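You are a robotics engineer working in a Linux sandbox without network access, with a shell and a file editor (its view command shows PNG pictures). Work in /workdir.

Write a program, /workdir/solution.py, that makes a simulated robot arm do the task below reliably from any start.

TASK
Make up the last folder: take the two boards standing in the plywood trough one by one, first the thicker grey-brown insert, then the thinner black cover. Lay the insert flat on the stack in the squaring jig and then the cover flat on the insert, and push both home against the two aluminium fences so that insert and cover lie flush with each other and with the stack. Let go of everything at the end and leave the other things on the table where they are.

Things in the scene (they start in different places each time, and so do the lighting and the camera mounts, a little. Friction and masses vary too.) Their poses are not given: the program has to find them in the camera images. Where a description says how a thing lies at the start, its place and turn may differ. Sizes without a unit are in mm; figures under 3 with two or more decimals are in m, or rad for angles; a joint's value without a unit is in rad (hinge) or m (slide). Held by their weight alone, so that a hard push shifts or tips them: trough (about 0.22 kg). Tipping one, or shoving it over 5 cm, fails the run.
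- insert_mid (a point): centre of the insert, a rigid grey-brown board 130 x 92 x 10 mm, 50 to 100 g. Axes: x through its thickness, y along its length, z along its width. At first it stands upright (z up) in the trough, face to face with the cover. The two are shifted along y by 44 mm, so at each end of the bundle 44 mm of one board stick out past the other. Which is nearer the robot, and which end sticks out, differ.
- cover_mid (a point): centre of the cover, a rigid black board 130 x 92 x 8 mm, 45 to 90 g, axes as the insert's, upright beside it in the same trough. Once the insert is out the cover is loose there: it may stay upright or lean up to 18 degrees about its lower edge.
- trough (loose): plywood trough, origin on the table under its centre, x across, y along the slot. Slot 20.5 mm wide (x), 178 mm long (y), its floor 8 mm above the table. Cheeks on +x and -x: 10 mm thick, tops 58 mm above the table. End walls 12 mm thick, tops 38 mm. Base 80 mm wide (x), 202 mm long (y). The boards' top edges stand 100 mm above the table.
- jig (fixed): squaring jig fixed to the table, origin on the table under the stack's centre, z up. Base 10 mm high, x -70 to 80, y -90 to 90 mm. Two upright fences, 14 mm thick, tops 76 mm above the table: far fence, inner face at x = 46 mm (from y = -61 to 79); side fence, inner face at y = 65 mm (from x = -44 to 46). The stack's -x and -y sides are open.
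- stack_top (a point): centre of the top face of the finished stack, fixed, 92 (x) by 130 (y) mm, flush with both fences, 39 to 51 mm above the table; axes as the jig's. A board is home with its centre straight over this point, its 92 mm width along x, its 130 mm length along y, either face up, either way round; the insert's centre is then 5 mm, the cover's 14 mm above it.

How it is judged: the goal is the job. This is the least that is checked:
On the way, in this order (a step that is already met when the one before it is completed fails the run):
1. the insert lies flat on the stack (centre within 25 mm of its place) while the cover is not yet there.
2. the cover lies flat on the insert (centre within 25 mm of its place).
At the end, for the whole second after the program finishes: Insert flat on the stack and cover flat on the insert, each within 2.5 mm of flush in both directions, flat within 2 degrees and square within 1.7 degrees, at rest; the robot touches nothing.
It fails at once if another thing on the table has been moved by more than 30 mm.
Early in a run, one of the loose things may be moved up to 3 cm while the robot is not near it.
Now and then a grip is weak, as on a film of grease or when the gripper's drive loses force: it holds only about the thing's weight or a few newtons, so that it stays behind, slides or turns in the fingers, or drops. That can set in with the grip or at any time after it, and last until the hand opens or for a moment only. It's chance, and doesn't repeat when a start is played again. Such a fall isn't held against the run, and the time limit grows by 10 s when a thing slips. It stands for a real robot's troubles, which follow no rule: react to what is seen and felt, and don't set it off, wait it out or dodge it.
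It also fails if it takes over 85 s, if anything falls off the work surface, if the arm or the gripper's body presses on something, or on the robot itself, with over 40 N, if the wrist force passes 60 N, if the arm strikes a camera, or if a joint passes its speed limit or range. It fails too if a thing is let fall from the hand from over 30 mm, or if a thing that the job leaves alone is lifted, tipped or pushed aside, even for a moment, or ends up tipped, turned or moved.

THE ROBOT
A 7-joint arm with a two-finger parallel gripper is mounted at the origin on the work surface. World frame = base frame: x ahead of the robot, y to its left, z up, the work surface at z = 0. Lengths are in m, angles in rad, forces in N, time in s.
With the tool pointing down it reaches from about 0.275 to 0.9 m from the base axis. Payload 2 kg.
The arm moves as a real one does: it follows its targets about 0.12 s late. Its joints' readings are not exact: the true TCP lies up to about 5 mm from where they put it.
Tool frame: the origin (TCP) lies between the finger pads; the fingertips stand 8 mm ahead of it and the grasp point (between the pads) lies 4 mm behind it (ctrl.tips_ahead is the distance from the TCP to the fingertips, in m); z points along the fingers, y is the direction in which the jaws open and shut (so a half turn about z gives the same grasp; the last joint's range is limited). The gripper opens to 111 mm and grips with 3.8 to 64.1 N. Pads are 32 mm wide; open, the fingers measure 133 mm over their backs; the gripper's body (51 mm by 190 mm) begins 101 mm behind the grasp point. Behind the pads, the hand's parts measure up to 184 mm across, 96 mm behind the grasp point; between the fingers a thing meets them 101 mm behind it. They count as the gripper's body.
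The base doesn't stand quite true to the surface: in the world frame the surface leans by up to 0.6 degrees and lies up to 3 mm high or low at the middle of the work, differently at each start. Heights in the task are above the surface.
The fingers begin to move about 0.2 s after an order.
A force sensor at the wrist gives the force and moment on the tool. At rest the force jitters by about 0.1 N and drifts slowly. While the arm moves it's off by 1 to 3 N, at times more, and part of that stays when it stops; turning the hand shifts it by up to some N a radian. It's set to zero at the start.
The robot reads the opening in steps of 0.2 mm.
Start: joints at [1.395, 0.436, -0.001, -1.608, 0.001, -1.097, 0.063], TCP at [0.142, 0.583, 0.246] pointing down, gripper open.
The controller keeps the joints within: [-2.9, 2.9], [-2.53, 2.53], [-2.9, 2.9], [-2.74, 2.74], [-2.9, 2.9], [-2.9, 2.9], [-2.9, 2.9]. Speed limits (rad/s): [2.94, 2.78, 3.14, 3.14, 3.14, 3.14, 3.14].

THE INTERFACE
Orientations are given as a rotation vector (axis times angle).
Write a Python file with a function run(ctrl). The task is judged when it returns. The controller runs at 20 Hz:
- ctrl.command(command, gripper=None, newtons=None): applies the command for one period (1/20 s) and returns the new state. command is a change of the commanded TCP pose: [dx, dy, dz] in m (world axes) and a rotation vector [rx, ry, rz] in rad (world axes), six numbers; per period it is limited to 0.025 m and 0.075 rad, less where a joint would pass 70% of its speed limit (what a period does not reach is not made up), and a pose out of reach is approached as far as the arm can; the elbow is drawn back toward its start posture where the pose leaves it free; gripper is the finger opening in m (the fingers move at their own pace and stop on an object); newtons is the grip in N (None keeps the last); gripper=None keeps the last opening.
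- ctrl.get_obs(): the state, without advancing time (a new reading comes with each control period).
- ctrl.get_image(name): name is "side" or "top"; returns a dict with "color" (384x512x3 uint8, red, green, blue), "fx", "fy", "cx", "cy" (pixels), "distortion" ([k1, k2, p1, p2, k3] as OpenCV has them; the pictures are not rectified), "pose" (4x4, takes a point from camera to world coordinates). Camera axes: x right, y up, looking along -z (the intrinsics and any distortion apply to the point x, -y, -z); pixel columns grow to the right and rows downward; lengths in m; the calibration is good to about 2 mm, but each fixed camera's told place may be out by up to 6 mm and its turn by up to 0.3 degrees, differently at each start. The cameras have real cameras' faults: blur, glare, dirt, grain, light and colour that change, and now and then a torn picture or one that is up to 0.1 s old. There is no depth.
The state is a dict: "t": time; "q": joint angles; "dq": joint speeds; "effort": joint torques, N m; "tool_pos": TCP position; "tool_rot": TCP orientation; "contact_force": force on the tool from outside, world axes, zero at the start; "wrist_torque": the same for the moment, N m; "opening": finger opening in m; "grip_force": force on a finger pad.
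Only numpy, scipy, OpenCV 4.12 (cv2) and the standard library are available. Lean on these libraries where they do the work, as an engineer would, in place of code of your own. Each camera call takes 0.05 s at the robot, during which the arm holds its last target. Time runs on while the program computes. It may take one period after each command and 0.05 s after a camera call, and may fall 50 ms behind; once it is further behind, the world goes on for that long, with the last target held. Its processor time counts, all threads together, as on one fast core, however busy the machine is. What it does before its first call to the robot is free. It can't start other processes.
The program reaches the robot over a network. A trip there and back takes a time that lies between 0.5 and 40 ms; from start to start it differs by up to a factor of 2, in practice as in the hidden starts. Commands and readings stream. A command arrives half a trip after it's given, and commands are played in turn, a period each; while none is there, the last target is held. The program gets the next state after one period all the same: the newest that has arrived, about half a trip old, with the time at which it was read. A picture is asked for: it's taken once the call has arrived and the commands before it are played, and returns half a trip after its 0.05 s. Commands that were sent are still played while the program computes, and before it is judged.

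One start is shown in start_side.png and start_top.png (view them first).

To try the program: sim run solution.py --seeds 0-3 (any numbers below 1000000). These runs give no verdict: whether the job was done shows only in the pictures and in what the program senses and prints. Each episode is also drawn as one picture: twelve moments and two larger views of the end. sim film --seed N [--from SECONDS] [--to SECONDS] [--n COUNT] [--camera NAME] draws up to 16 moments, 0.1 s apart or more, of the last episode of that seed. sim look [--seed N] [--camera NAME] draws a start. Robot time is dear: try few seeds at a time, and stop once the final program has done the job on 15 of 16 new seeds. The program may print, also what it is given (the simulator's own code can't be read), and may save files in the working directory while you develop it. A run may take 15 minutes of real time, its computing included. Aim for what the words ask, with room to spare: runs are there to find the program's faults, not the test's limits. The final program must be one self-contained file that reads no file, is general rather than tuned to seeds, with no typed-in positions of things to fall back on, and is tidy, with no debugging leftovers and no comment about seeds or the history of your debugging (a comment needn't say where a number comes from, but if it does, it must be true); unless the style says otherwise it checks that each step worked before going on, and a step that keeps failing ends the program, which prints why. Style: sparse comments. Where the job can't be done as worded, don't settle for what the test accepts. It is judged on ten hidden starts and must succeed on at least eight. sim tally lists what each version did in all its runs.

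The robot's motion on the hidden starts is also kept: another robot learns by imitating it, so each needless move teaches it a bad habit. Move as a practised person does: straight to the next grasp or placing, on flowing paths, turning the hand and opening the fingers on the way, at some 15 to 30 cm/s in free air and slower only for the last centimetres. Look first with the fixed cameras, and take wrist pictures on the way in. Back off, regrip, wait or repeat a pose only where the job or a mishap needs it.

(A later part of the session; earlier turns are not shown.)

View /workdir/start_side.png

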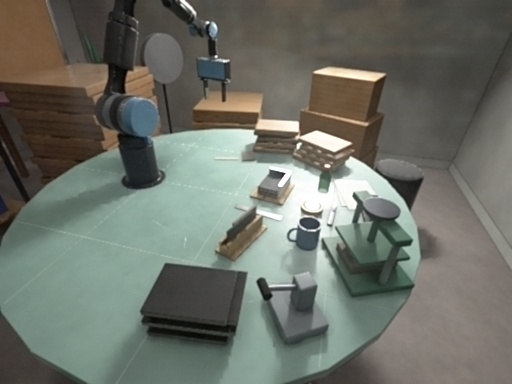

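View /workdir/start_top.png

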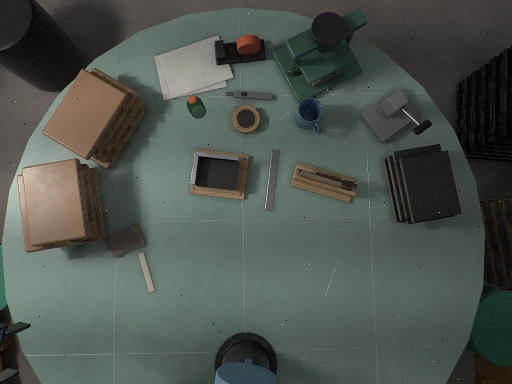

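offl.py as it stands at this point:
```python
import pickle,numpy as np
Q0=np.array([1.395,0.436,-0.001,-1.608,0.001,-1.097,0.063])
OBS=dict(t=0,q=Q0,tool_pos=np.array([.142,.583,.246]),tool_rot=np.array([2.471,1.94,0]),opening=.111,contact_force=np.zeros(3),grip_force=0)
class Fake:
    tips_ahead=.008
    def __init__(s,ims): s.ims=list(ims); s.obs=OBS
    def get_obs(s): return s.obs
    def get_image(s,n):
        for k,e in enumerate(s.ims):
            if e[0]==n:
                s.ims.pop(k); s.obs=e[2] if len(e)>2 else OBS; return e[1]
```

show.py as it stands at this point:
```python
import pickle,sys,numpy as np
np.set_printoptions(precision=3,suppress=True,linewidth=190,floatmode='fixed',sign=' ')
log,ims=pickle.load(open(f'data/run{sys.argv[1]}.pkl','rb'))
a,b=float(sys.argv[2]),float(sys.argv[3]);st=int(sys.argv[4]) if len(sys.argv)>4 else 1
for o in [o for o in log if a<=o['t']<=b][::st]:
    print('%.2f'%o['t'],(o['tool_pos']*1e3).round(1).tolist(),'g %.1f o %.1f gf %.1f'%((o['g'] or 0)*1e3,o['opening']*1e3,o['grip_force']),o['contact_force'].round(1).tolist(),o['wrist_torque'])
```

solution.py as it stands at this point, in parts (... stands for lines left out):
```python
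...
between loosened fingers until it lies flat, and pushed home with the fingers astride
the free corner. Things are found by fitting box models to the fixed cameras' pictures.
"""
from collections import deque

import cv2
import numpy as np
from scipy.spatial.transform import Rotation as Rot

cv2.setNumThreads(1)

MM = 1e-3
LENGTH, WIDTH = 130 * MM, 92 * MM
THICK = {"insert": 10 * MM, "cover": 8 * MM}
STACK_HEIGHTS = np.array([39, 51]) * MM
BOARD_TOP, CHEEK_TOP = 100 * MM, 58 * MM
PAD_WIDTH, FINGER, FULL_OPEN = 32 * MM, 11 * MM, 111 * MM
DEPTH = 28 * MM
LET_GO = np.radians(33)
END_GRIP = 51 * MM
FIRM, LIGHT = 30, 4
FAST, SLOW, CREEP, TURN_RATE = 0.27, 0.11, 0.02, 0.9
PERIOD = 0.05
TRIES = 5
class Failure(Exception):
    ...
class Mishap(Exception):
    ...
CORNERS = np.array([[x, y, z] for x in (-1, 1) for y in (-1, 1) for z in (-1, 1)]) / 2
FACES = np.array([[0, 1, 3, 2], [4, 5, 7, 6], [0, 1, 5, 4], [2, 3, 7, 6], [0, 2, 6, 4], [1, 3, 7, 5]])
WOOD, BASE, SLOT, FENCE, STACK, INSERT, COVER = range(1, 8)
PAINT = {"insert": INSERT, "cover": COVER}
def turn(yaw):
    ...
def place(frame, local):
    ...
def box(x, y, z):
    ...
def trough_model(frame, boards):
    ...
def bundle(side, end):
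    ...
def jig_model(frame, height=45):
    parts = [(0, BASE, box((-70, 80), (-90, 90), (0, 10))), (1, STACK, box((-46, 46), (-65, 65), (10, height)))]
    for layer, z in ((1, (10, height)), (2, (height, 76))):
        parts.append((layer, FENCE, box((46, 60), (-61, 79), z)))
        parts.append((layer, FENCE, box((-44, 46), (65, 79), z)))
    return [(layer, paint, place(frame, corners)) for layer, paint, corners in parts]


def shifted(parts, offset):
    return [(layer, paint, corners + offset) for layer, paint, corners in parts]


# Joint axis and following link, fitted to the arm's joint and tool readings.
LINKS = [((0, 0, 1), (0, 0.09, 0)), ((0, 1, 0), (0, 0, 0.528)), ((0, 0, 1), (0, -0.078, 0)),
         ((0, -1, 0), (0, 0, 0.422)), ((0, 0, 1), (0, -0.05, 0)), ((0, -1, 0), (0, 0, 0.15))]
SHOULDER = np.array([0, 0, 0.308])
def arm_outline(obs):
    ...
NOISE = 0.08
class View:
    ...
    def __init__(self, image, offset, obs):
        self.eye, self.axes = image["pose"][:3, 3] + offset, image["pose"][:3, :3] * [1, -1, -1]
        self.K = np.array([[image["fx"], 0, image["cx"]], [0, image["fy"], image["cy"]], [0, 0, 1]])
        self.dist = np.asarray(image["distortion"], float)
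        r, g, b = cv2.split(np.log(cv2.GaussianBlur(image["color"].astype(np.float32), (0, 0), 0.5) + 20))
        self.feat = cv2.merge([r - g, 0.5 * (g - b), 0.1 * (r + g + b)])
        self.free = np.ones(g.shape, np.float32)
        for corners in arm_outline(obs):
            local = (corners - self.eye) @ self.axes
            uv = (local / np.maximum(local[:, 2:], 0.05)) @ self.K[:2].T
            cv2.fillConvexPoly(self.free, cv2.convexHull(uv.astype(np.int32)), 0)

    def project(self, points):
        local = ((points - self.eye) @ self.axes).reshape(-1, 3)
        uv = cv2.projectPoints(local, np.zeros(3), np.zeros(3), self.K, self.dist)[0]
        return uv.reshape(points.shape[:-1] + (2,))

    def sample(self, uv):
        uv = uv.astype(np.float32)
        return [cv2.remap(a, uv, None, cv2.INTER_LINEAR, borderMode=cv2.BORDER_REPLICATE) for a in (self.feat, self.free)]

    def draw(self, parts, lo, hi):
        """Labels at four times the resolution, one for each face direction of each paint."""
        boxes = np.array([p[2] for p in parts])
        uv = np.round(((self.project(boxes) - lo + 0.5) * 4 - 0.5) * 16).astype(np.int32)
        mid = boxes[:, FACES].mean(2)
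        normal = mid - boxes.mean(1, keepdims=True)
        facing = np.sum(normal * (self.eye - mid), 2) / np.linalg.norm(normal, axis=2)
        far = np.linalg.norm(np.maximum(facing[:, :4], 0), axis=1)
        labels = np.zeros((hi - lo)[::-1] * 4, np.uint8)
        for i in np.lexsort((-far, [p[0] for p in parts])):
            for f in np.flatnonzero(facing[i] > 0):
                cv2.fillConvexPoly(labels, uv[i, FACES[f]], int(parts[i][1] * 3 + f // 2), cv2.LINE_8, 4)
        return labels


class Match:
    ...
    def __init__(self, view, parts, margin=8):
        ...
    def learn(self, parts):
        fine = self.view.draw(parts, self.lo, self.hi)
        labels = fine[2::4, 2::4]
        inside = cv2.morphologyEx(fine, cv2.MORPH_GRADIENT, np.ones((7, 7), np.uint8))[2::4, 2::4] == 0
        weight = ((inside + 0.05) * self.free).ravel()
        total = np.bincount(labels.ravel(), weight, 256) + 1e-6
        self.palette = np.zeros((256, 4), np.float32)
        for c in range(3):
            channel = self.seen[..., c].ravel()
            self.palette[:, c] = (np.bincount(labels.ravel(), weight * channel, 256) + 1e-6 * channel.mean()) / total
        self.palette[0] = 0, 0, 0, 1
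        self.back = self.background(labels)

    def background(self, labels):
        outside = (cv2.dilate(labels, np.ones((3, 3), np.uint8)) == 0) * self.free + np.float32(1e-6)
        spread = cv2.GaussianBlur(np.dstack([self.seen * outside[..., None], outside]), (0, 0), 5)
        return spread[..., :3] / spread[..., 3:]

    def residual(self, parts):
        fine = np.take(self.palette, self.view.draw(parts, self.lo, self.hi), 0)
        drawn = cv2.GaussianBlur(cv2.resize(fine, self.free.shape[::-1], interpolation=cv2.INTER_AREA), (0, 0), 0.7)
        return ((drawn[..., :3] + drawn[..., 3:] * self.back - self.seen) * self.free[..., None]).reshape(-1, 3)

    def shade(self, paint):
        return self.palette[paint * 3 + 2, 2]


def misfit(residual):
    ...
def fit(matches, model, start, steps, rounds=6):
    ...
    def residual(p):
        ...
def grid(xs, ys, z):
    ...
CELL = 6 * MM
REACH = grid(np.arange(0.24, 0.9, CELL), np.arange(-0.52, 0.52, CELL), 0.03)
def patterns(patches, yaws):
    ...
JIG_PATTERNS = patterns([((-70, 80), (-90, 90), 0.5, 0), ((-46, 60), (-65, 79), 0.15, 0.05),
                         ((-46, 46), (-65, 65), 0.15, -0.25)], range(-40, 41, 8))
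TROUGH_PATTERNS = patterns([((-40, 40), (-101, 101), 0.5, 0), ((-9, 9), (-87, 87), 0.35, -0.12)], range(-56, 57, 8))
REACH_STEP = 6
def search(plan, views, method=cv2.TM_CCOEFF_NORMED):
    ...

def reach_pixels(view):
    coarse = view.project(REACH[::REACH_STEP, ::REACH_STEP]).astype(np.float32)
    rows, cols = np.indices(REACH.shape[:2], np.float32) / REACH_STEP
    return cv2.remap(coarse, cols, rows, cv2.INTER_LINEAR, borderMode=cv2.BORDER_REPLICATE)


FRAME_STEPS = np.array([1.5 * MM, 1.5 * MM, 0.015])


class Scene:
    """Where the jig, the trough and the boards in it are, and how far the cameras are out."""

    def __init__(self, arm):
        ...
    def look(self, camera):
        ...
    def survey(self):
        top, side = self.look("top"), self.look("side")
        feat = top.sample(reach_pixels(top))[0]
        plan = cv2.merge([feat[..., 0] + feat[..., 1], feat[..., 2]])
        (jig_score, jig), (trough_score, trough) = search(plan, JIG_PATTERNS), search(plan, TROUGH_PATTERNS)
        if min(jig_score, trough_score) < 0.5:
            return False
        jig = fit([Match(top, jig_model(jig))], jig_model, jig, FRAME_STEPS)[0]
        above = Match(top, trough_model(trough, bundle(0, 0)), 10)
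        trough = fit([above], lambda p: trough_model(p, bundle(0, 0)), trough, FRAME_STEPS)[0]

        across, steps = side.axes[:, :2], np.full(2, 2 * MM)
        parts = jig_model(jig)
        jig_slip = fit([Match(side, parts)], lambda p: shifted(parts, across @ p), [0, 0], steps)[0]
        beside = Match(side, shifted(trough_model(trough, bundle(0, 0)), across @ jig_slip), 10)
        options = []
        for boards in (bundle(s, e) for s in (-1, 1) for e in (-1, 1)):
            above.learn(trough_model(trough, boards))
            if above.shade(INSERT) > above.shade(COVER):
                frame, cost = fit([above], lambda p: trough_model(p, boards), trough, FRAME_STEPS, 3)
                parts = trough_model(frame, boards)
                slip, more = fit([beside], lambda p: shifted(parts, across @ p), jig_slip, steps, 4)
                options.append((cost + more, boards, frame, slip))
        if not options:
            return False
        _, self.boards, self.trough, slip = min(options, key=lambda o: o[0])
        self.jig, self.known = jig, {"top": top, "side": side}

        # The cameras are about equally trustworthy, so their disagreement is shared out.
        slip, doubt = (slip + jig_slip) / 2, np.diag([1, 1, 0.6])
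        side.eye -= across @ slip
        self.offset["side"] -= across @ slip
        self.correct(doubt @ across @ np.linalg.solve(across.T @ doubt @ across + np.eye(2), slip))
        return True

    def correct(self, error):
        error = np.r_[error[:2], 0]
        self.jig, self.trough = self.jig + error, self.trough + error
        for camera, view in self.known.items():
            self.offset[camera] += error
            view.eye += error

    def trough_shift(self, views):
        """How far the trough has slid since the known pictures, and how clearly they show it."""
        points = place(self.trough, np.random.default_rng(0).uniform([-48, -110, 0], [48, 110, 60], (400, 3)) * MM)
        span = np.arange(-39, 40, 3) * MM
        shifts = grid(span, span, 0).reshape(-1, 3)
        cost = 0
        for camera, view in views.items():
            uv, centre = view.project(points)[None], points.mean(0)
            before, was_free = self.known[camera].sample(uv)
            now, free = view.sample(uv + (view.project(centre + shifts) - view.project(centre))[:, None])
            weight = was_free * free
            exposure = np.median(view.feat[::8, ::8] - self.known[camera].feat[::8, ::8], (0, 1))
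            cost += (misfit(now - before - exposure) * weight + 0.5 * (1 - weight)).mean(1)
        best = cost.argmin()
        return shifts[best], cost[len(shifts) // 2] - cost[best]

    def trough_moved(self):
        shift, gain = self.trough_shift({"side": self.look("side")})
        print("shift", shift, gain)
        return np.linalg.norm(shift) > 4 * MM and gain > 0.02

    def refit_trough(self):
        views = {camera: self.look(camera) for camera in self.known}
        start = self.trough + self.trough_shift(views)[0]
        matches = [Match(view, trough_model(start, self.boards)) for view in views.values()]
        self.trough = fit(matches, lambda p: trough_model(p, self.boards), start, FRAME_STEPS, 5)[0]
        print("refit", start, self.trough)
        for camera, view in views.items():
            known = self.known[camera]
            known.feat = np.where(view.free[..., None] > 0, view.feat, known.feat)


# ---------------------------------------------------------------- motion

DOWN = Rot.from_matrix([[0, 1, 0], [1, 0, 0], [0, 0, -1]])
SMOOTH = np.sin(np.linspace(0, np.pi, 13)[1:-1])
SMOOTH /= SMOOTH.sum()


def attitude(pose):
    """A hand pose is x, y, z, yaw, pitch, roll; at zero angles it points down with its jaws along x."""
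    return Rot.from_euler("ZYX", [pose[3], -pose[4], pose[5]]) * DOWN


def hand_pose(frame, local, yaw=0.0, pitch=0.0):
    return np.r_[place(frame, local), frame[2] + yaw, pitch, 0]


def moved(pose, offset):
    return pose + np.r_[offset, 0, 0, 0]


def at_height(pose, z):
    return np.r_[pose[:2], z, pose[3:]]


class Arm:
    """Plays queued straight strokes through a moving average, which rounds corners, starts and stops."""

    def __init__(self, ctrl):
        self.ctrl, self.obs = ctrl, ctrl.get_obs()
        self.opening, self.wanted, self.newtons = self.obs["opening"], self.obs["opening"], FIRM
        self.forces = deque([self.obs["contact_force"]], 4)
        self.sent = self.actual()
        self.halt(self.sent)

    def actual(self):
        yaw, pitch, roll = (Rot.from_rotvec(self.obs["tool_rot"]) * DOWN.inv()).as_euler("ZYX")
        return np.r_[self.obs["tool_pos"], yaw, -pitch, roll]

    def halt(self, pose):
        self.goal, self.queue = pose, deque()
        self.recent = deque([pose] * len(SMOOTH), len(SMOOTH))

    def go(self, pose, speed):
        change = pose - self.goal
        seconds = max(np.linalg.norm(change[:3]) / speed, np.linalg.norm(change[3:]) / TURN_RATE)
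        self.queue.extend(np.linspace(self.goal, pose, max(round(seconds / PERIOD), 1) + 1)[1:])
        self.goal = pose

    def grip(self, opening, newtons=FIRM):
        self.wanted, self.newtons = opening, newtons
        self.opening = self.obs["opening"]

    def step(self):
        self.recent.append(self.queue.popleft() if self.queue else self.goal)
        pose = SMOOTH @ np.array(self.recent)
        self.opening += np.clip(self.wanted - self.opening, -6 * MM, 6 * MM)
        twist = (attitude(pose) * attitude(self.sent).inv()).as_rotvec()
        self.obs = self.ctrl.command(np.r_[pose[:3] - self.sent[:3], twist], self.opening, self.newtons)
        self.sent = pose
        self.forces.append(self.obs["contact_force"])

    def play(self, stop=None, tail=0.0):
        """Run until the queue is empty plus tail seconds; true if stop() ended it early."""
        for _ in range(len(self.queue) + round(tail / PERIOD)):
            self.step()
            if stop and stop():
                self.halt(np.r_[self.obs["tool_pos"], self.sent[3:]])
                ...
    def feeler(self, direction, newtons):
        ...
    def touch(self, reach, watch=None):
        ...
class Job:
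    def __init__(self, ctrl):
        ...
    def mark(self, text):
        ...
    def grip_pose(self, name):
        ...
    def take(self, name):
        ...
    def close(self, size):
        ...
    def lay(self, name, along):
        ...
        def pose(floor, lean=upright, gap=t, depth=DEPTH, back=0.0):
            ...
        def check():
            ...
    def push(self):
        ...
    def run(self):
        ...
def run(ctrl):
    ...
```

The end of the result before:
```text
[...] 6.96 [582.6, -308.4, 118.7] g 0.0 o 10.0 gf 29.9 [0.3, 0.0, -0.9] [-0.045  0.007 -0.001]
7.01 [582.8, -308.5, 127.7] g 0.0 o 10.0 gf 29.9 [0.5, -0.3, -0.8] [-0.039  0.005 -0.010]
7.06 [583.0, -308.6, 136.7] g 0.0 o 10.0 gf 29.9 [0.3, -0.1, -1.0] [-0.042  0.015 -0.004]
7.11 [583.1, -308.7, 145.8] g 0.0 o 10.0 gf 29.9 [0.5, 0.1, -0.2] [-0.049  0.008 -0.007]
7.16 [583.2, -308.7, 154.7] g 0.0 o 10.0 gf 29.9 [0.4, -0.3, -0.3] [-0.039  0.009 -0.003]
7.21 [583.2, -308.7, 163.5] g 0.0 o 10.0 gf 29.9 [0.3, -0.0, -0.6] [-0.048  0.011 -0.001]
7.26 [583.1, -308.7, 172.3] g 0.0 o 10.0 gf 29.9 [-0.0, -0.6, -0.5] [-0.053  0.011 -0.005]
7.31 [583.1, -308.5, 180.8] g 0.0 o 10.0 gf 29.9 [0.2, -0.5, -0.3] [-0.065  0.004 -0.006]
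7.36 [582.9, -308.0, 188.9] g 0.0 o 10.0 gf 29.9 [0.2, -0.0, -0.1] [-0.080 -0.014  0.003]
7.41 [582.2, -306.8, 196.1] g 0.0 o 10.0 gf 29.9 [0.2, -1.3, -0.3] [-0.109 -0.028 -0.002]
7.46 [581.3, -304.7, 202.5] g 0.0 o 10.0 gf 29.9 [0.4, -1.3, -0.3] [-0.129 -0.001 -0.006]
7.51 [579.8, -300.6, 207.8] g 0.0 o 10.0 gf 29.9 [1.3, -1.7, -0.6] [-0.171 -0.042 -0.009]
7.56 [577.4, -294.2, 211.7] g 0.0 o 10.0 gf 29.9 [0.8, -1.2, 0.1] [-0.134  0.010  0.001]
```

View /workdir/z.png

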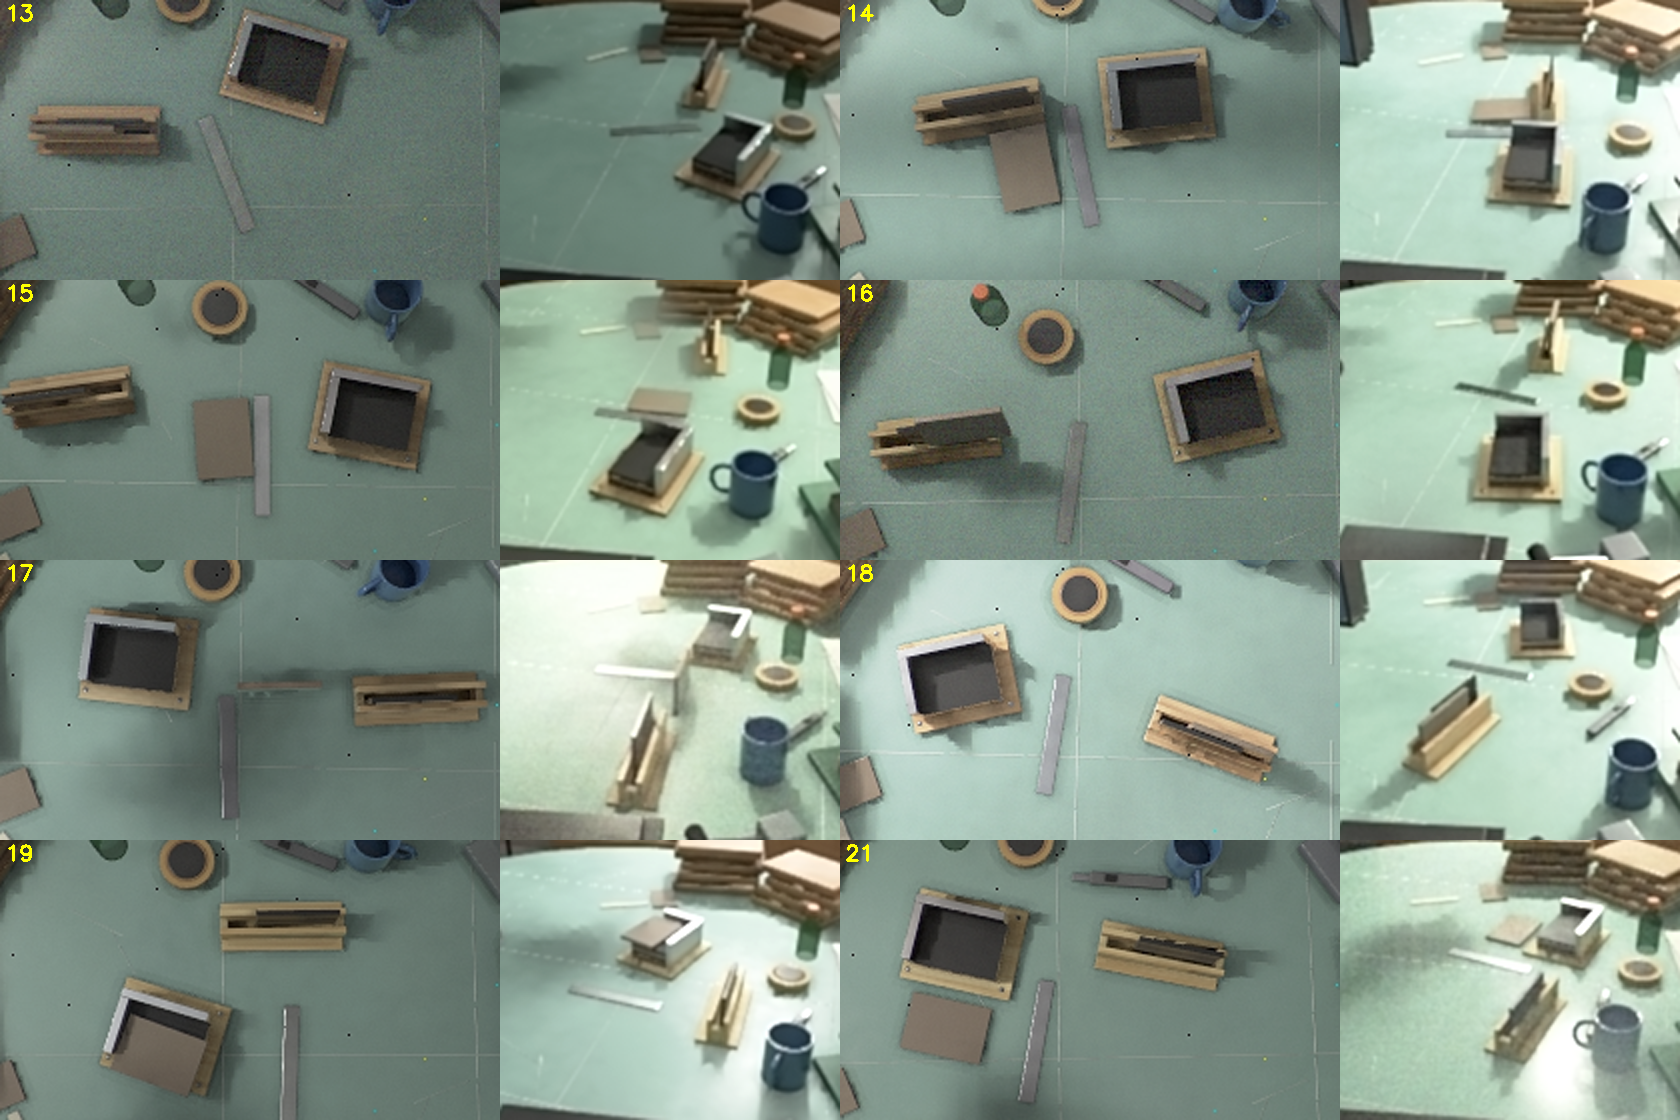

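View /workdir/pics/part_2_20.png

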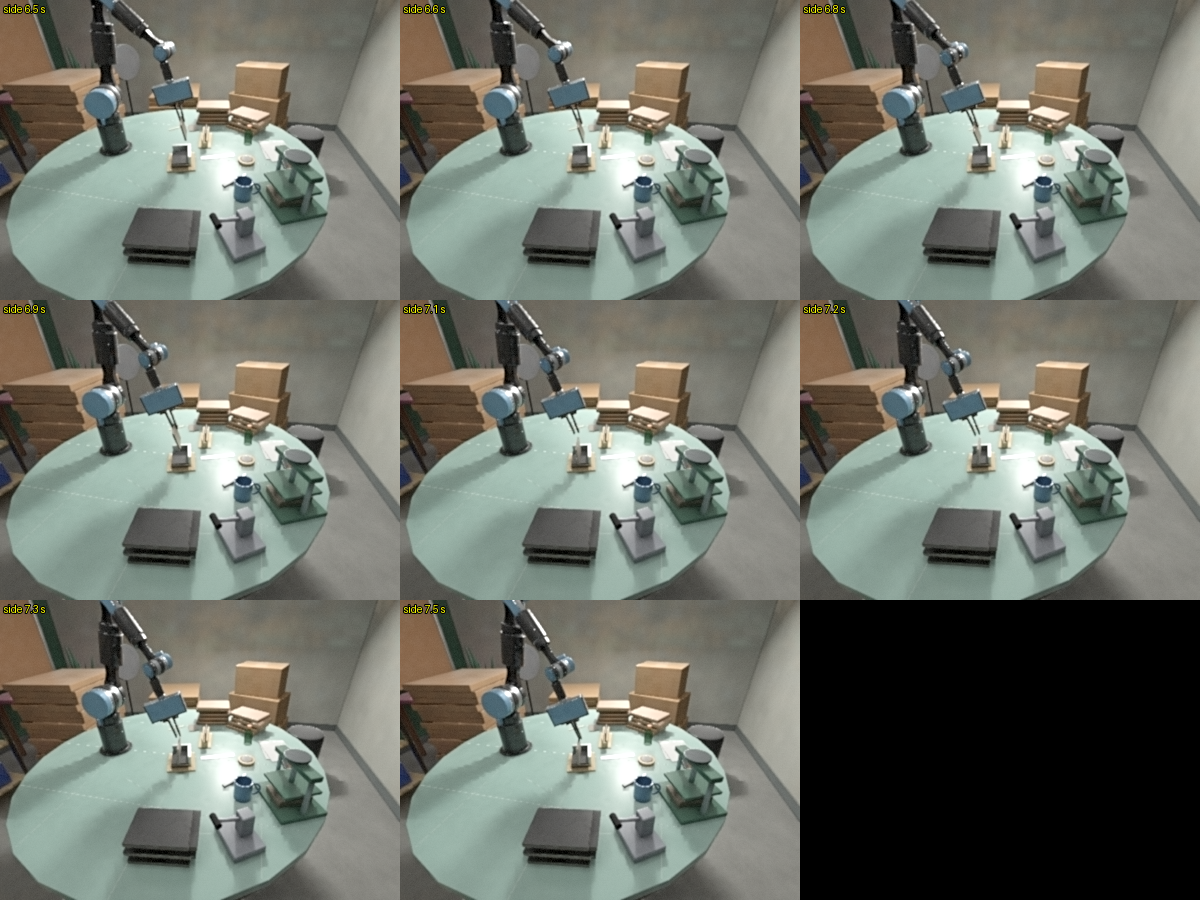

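```bash
cd /workdir; python3 - <<'E'
s=open('solution.py').read()
s=s.replace("from scipy.spatial.transform","from scipy.optimize import differential_evolution\nfrom scipy.spatial.transform")

s=s.replace('''def shifted(parts, offset):''','''def board_size(name):
    return np.array([WIDTH, LENGTH, THICK[name]])


def board_axes(angles):
    """Columns: along the width, along the length, through the thickness; from yaw, slope and tilt."""
    return Rot.from_euler("ZXY", angles).as_matrix()


def box_frame(corners):
    edges = corners[[4, 2, 1]] - corners[0]
    size = np.linalg.norm(edges, axis=1)
    return corners.mean(0), edges.T / size, size / 2


def intrusion(points, parts):
    """How deep each point lies in the table or in any of the boxes; negative when clear."""
    depth = -points[..., 2]
    for _, _, corners in parts:
        centre, axes, half = box_frame(corners)
        depth = np.maximum(depth, (half - np.abs((points - centre) @ axes)).min(-1))
    return depth


def skin(size, spacing):
    """Points spread over a box's faces, and their outward area vectors."""
    count = np.maximum(np.round(size / spacing), 1).astype(int)
    ticks = [(np.arange(n) + 0.5) / n - 0.5 for n in count]
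    points, areas = [], []
    for axis in range(3):
        for sign in (-1, 1):
            face = np.stack(np.meshgrid(*ticks[:axis], [sign / 2], *ticks[axis + 1:]), -1).reshape(-1, 3)
            points.append(face * size)
            areas.append(np.tile(np.eye(3)[axis] * sign * size.prod() / size[axis] / len(face), (len(face), 1)))
    return np.concatenate(points), np.concatenate(areas)


def shifted(parts, offset):''')

s=s.replace('''        for corners in arm_outline(obs):
            local = (corners - self.eye) @ self.axes
            uv = (local / np.maximum(local[:, 2:], 0.05)) @ self.K[:2].T
            cv2.fillConvexPoly(self.free, cv2.convexHull(uv.astype(np.int32)), 0)
''','''        for corners in arm_outline(obs):
            cv2.fillConvexPoly(self.free, cv2.convexHull(self.pinhole(corners)[0].astype(np.int32)), 0)

    def pinhole(self, points):
        """Pixels and depths, quickly, without the lens distortion."""
        local = (points - self.eye) @ self.axes
        return ((local / np.maximum(local[..., 2:], 0.05)) @ self.K[:2].T).astype(np.float32), local[..., 2]
''')
s=s.replace('''    def draw(self, parts, lo, hi):''','''    def depth(self, parts):
        depth = np.full(self.free.shape, 9, np.float32)
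        for _, _, corners in parts:
            mask = np.zeros(depth.shape, np.uint8)
            v, u = np.nonzero(cv2.fillConvexPoly(mask, cv2.convexHull(np.round(self.project(corners)).astype(np.int32)), 1))
            centre, axes, half = box_frame(corners)
            rays = np.c_[u, v, np.ones(len(u))] @ np.linalg.inv(self.K).T @ self.axes.T @ axes
            entry = ((centre - self.eye) @ axes - np.sign(rays) * half) / rays
            depth[v, u] = np.minimum(depth[v, u], entry.max(1))
        return depth

    def draw(self, parts, lo, hi):''')
s=s.replace('''    def residual(self, parts):
        fine = np.take(self.palette, self.view.draw(parts, self.lo, self.hi), 0)
        drawn = cv2.GaussianBlur(cv2.resize(fine, self.free.shape[::-1], interpolation=cv2.INTER_AREA), (0, 0), 0.7)
        return ((drawn[..., :3] + drawn[..., 3:] * self.back - self.seen) * self.free[..., None]).reshape(-1, 3)
''','''    def drawing(self, parts):
        fine = np.take(self.palette, self.view.draw(parts, self.lo, self.hi), 0)
        drawn = cv2.GaussianBlur(cv2.resize(fine, self.free.shape[::-1], interpolation=cv2.INTER_AREA), (0, 0), 0.7)
        return drawn[..., :3] + drawn[..., 3:] * self.back

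    def residual(self, parts):
        return ((self.drawing(parts) - self.seen) * self.free[..., None]).reshape(-1, 3)
''')
s=s.replace('''        self.back = self.background(labels)

    def background(self, labels):
''','').replace("        return spread[..., :3] / spread[..., 3:]\n","        self.back = spread[..., :3] / spread[..., 3:]\n")
s=s.replace('''        self.jig, self.known = jig, {"top": top, "side": side}
''','''        self.jig, self.known = jig, {"top": top, "side": side}
        self.first_trough, self.first_boards = self.trough.copy(), dict(self.boards)
''')
a=s.index("    def correct(self");b=s.index("# ---------------------------------------------------------------- motion")
s=s[:a]+'''    def correct(self, error):
        error = np.r_[error[:2], 0]
        self.jig, self.trough, self.first_trough = self.jig + error, self.trough + error, self.first_trough + error
        for camera, view in self.known.items():
            self.offset[camera] += error
            view.eye += error

    def trough_shift(self, views, shifts):
        """The shift of the trough that best matches its first pictures, and how much better than none."""
        local = np.random.default_rng(0).uniform([-48, -110, 0], [48, 110, 60], (400, 3)) * MM
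        points, shifts = place(self.trough, local), np.vstack([np.zeros(3), shifts])
        cost = 0
        for camera, view in views.items():
            known, centre = self.known[camera], points.mean(0)
            before, was_free = known.sample(known.project(place(self.first_trough, local))[None])
            now, free = view.sample(view.project(points) + (view.project(centre + shifts) - view.project(centre))[:, None])
            weight = was_free * free
            cost += (misfit(now - before - view.exposure(known)) * weight + 0.5 * (1 - weight)).mean(1)
        best = cost.argmin()
        return shifts[best], cost[0] - cost[best]

    def follow_trough(self, views):
        start = self.trough + self.trough_shift(views, NUDGES)[0]
        matches = [Match(view, trough_model(start, self.boards)) for view in views.values()]
        self.trough = fit(matches, lambda p: trough_model(p, self.boards), start, FRAME_STEPS, 4)[0]
        print("refit", start, self.trough)

    def check_trough(self):
        side = self.look("side")
        shift, gain = self.trough_shift({"side": side}, NUDGES)
        print("shift", shift, gain)
        if np.linalg.norm(shift) > 4 * MM and gain > 0.03:
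            self.follow_trough({"side": side, "top": self.look("top")})

    def learn_from_grip(self):
        """Closing the jaws draws the trough to where it was thought to be; that shows the cameras' error."""
        across = np.arange(-15, 16)[:, None] * MM * turn(self.trough[2])[:, 0]
        shift, gain = self.trough_shift({"side": self.look("side")}, across)
        print("grip shift", shift @ turn(self.trough[2])[:, 0], gain)
        if gain > 0.03:
            self.correct(-shift)
            self.trough += shift

    def obstacles(self, lost):
        standing = {name: xy for name, xy in self.boards.items() if name != lost}
        return trough_model(self.trough, standing), jig_model(self.jig, STACK_HEIGHTS[0] / MM + 10 * (lost == "cover"))

    def novelty(self, camera, view, lost):
        """0 to 1 for each pixel: how unlike the scene without the lost board it looks."""
        known, trough = self.known[camera], self.obstacles(lost)[0]
        expected = known.feat + view.exposure(known)
        first = trough_model(self.first_trough, self.first_boards)
        match, earlier = Match(view, trough + first), Match(known, trough + first)
        earlier.learn(first)
        earlier.palette[1:, :3] += view.exposure(known)
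        earlier.back += view.exposure(known)
        redrawn = cv2.dilate(view.draw(trough + first, match.lo, match.hi)[2::4, 2::4], np.ones((3, 3))) > 0
        expected[match.crop][redrawn] = earlier.drawing(trough)[redrawn]
        change = cv2.GaussianBlur(view.feat - expected, (0, 0), 0.8)
        change[..., 2] *= np.where(change[..., 2] < 0, 0.6, 1)
        return (1 - np.exp(-(change ** 2).sum(2) / 0.13 ** 2)) * view.free * known.free

    def locate(self, name, near):
        """Centre and axes of a board that was lost near a point."""
        views = {camera: self.look(camera) for camera in self.known}
        self.follow_trough(views)
        parts = sum(self.obstacles(name), [])
        maps = [(view, self.novelty(camera, view, name), view.depth(parts)) for camera, view in views.items()]
        points, areas = skin(board_size(name), 15 * MM)

        def cost(poses):
            axes = board_axes(poses[3:].T)
            world = poses[:3].T[:, None] + points @ axes.transpose(0, 2, 1)
            normals = areas @ axes.transpose(0, 2, 1)
            score = 0
            for view, novelty, depth in maps:
                uv, distance = view.pinhole(world)
                shown = np.maximum(((view.eye - world) * normals).sum(2), 0) / np.linalg.norm(view.eye - world, axis=2)
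                shown *= distance < cv2.remap(depth, uv, None, cv2.INTER_NEAREST) + 5 * MM
                score += (shown * (cv2.remap(novelty, uv, None, cv2.INTER_LINEAR) - 0.35)).sum(1) / (WIDTH * LENGTH)
            sunk = np.maximum(intrusion(world[:, ::3], parts).max(1) - 1 * MM, 0)
            return 10 * sunk + 0.7 * poses[2] - score

        top, novelty, _ = maps[0]
        heat = cv2.GaussianBlur(cv2.remap(novelty, reach_pixels(top), None, cv2.INTER_LINEAR), (0, 0), 4)
        heat[np.linalg.norm(REACH[..., :2] - near[:2], axis=2) > 0.25] = 0
        results = []
        for k in range(2):
            spot = REACH[np.unravel_index(heat.argmax(), heat.shape)][:2]
            heat[np.linalg.norm(REACH[..., :2] - spot, axis=2) < 0.1] = 0
            for tilt in ((-0.8, 0.8), (0.7, 2.45)):
                bounds = [(c - 0.05, c + 0.05) for c in spot] + [(0, 0.11), (-1.8, 1.8), (-0.8, 0.8), tilt]
                results.append(differential_evolution(cost, bounds, popsize=12, maxiter=60, tol=0, polish=False,
                                                      vectorized=True, updating="deferred", rng=k))
        best = min(results, key=lambda r: r.fun)
        print("locate", best.x.round(3), [round(r.fun, 2) for r in results])
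        self.debug = maps
        return best.x[:3], board_axes(best.x[3:])


'''+s[b:]
s=s.replace('''    def depth(self, parts):''','''    def exposure(self, other):
        return np.median(self.feat[::8, ::8] - other.feat[::8, ::8], (0, 1))

    def depth(self, parts):''')
s=s.replace("FRAME_STEPS = np","NUDGES = grid(*[np.arange(-39, 40, 3) * MM] * 2, 0).reshape(-1, 3)\nFRAME_STEPS = np")
open('solution.py','w').write(s)
E
cat > t4.py <<'E'
from solution import *
from offl import *
import time,sys
out=[]
for s in sys.argv[1:]:
    name='cover' if s.endswith('c') else 'insert'
    log,ims=pickle.load(open(f'data/drop{s}.pkl','rb'))
    f=Fake(ims[:2]+ims[-2:]);sc=Scene(Arm(f))
    near=[o for o in log if o['grip_force']>1][-1]['tool_pos']
    t=time.process_time();c,A=sc.locate(name,near);print(s,'%.2f s'%(time.process_time()-t))
    row=[]
    for (v,nov,dep),im in zip(sc.debug,ims[-2:]):
        uv=v.project(c+(CORNERS*board_size(name))@A.T);m=uv.mean(0).astype(int)
        lo=m-50;crop=np.s_[lo[1]:lo[1]+100,lo[0]:lo[0]+100]
        o=cv2.resize(im[1]['color'][crop][...,::-1],None,fx=2.2,fy=2.2,interpolation=cv2.INTER_CUBIC)
        for F in FACES: cv2.polylines(o,[(((uv[F]-lo+.5)*2.2-.5)*16).astype(np.int32)],True,(0,0,255),1,cv2.LINE_AA,4)
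        row+=[o,cv2.cvtColor(cv2.resize((nov[crop]*255).astype(np.uint8),None,fx=2.2,fy=2.2),cv2.COLOR_GRAY2BGR)]
    cv2.putText(row[0],s,(5,20),0,.7,(0,255,255),2);out.append(cv2.hconcat(row))
if len(out)%2: out.append(out[0]*0)
cv2.imwrite('z.png',cv2.vconcat([cv2.hconcat(out[i:i+2]) for i in range(0,len(out),2)]))
E
OMP_NUM_THREADS=1 python3 t4.py 13 14 15 16 17 18 19 21
```

View /workdir/z.png

```text
refit [ 0.59091069  0.22243041 -0.03115753] [ 0.59063419  0.22261763 -0.01792269]
locate [ 0.587  0.246  0.055 -0.032  0.16   1.554] [np.float64(0.03), np.float64(-0.01), np.float64(0.07), np.float64(0.01)]
13 1.99 s
refit [0.59736271 0.14081611 0.16606111] [0.59632932 0.13927089 0.18764954]
locate [ 0.504  0.065  0.004 -1.341  0.     0.012] [np.float64(-0.73), np.float64(-0.52), np.float64(-0.57), np.float64(-0.36)]
14 2.03 s
refit [0.59863994 0.28080706 0.13482543] [0.59948789 0.28034687 0.15107497]
locate [ 0.534  0.029  0.004  1.658 -0.002  0.029] [np.float64(-0.75), np.float64(-0.53), np.float64(0.07), np.float64(0.0)]
15 2.13 s
refit [0.56412836 0.2288456  0.09296716] [0.56254541 0.22679821 0.09927257]
locate [ 0.56   0.187  0.036  0.1   -0.019 -0.681] [np.float64(-0.02), np.float64(-0.02), np.float64(0.04), np.float64(-0.0)]
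16 2.09 s
refit [ 0.57031143 -0.28177494  0.03017114] [ 0.5709227  -0.2820051   0.05776833]
locate [ 0.586 -0.06   0.045  0.022 -0.003  1.548] [np.float64(-0.01), np.float64(-0.07), np.float64(0.11), np.float64(0.07)]
17 2.08 s
refit [ 0.49394539 -0.21458585 -0.3476354 ] [ 0.49508375 -0.2138285  -0.3302469 ]
locate [ 0.493 -0.227  0.053 -0.33  -0.004  1.568] [np.float64(0.06), np.float64(-0.06), np.float64(0.11), np.float64(-0.06)]
18 2.11 s
refit [ 0.67610196 -0.09344014 -0.00336152] [ 0.67549236 -0.09321595  0.01848337]
locate [ 0.459  0.103  0.057 -0.315 -0.029 -0.187] [np.float64(-0.34), np.float64(-0.28), np.float64(0.1), np.float64(0.07)]
19 2.05 s
refit [ 0.6261825  -0.16470884 -0.22222798] [ 0.62751111 -0.1646079  -0.2070153 ]
locate [ 0.514  0.186  0.006 -0.218 -0.038 -0.004] [np.float64(-0.59), np.float64(-0.46), np.float64(0.07), np.float64(0.06)]
21 2.13 s
```

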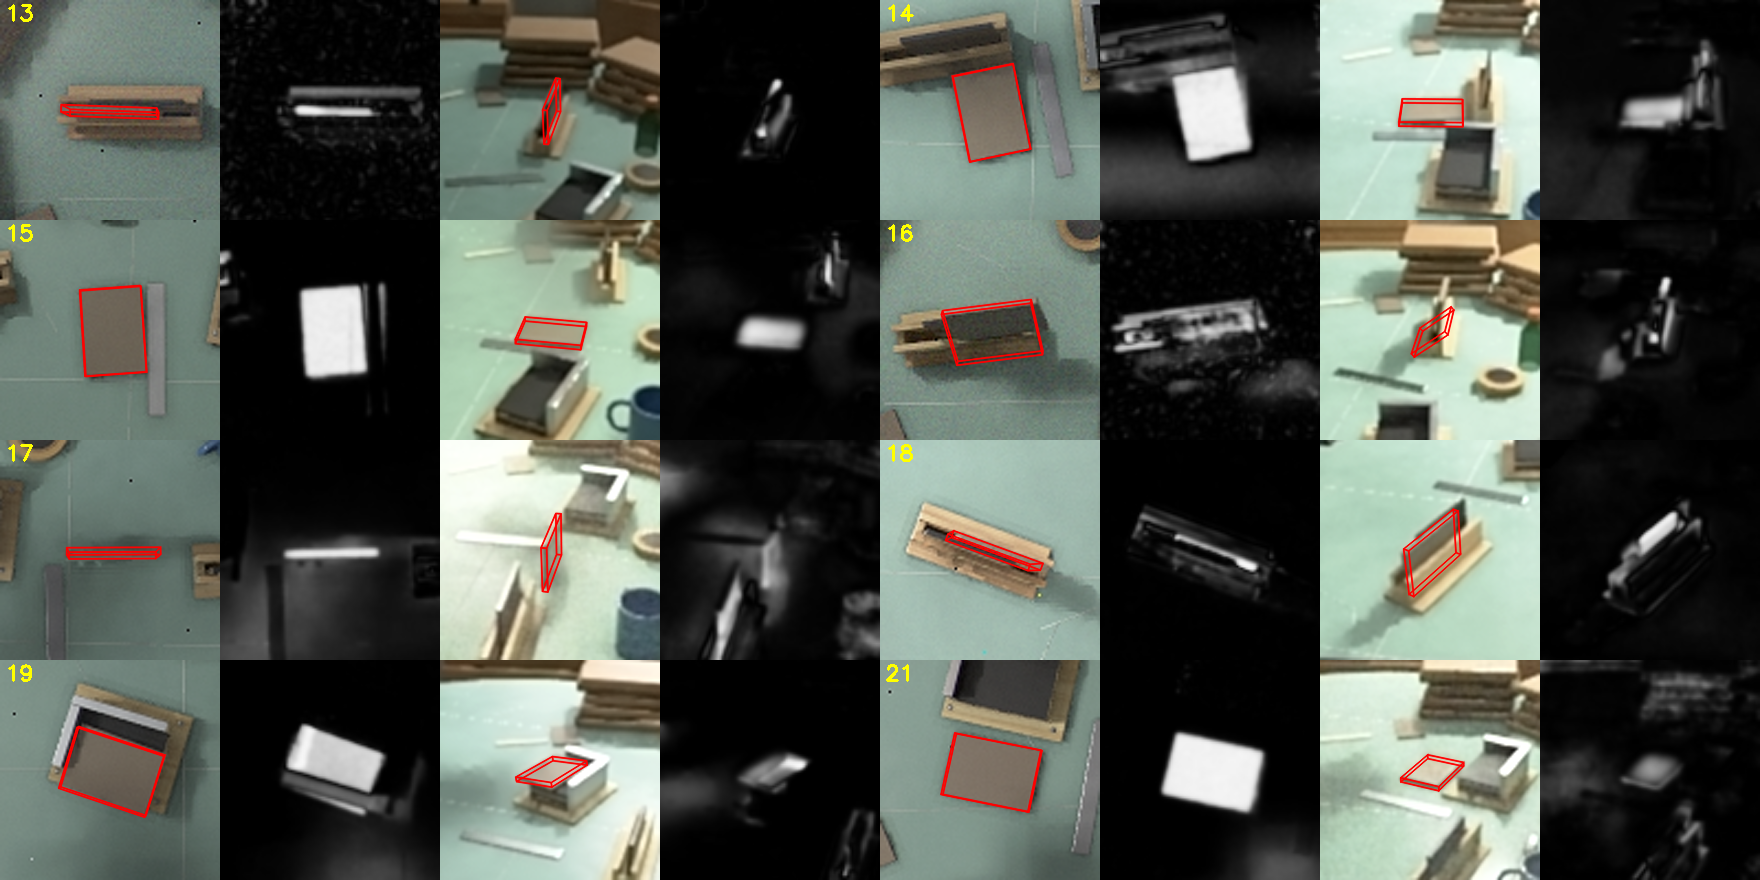

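```bash
cd /workdir; python3 - <<'E'
import pickle,cv2
log,ims=pickle.load(open('data/drop16.pkl','rb'))
f=lambda a,r,c:cv2.resize(a['color'][r:r+70,c:c+100,::-1],None,fx=7,fy=7,interpolation=cv2.INTER_CUBIC)
cv2.imwrite('z.png',cv2.vconcat([cv2.hconcat([f(ims[0][1],165,135),f(ims[1][1],135,225)]),cv2.hconcat([f(ims[-2][1],165,135),f(ims[-1][1],135,225)])]))
E
python3 show.py 16 5.6 6.4 2
```

View /workdir/z.png

```text
5.63 [558.9, 286.6, 212.0] g 0.0 o 10.0 gf 29.9 [-0.4, 0.9, 0.0] [ 0.163  0.024 -0.000]
5.73 [558.2, 267.4, 216.8] g 0.0 o 10.0 gf 29.9 [0.6, 1.1, -0.5] [ 0.095  0.023 -0.005]
5.83 [557.5, 243.4, 218.4] g 0.0 o 10.0 gf 29.9 [0.1, 0.5, -1.1] [ 0.076  0.078  0.011]
5.93 [556.8, 216.7, 218.4] g 0.0 o 12.3 gf 0.0 [-0.5, -0.6, -0.4] [-0.030  0.097 -0.007]
6.03 [556.3, 189.5, 217.9] g 0.0 o 12.9 gf 0.0 [-0.1, 0.3, -0.5] [-0.006  0.116  0.002]
6.13 [555.7, 162.6, 217.3] g 0.0 o 12.9 gf 0.0 [-1.0, -0.6, 0.4] [-0.030  0.139 -0.009]
6.23 [555.0, 136.0, 216.5] g 0.0 o 12.9 gf 0.0 [-0.0, -0.1, -0.1] [-0.027  0.169  0.008]
6.33 [554.4, 109.5, 215.8] g 0.0 o 4.2 gf 0.0 [0.9, -0.2, 0.6] [-0.034  0.185 -0.007]
```

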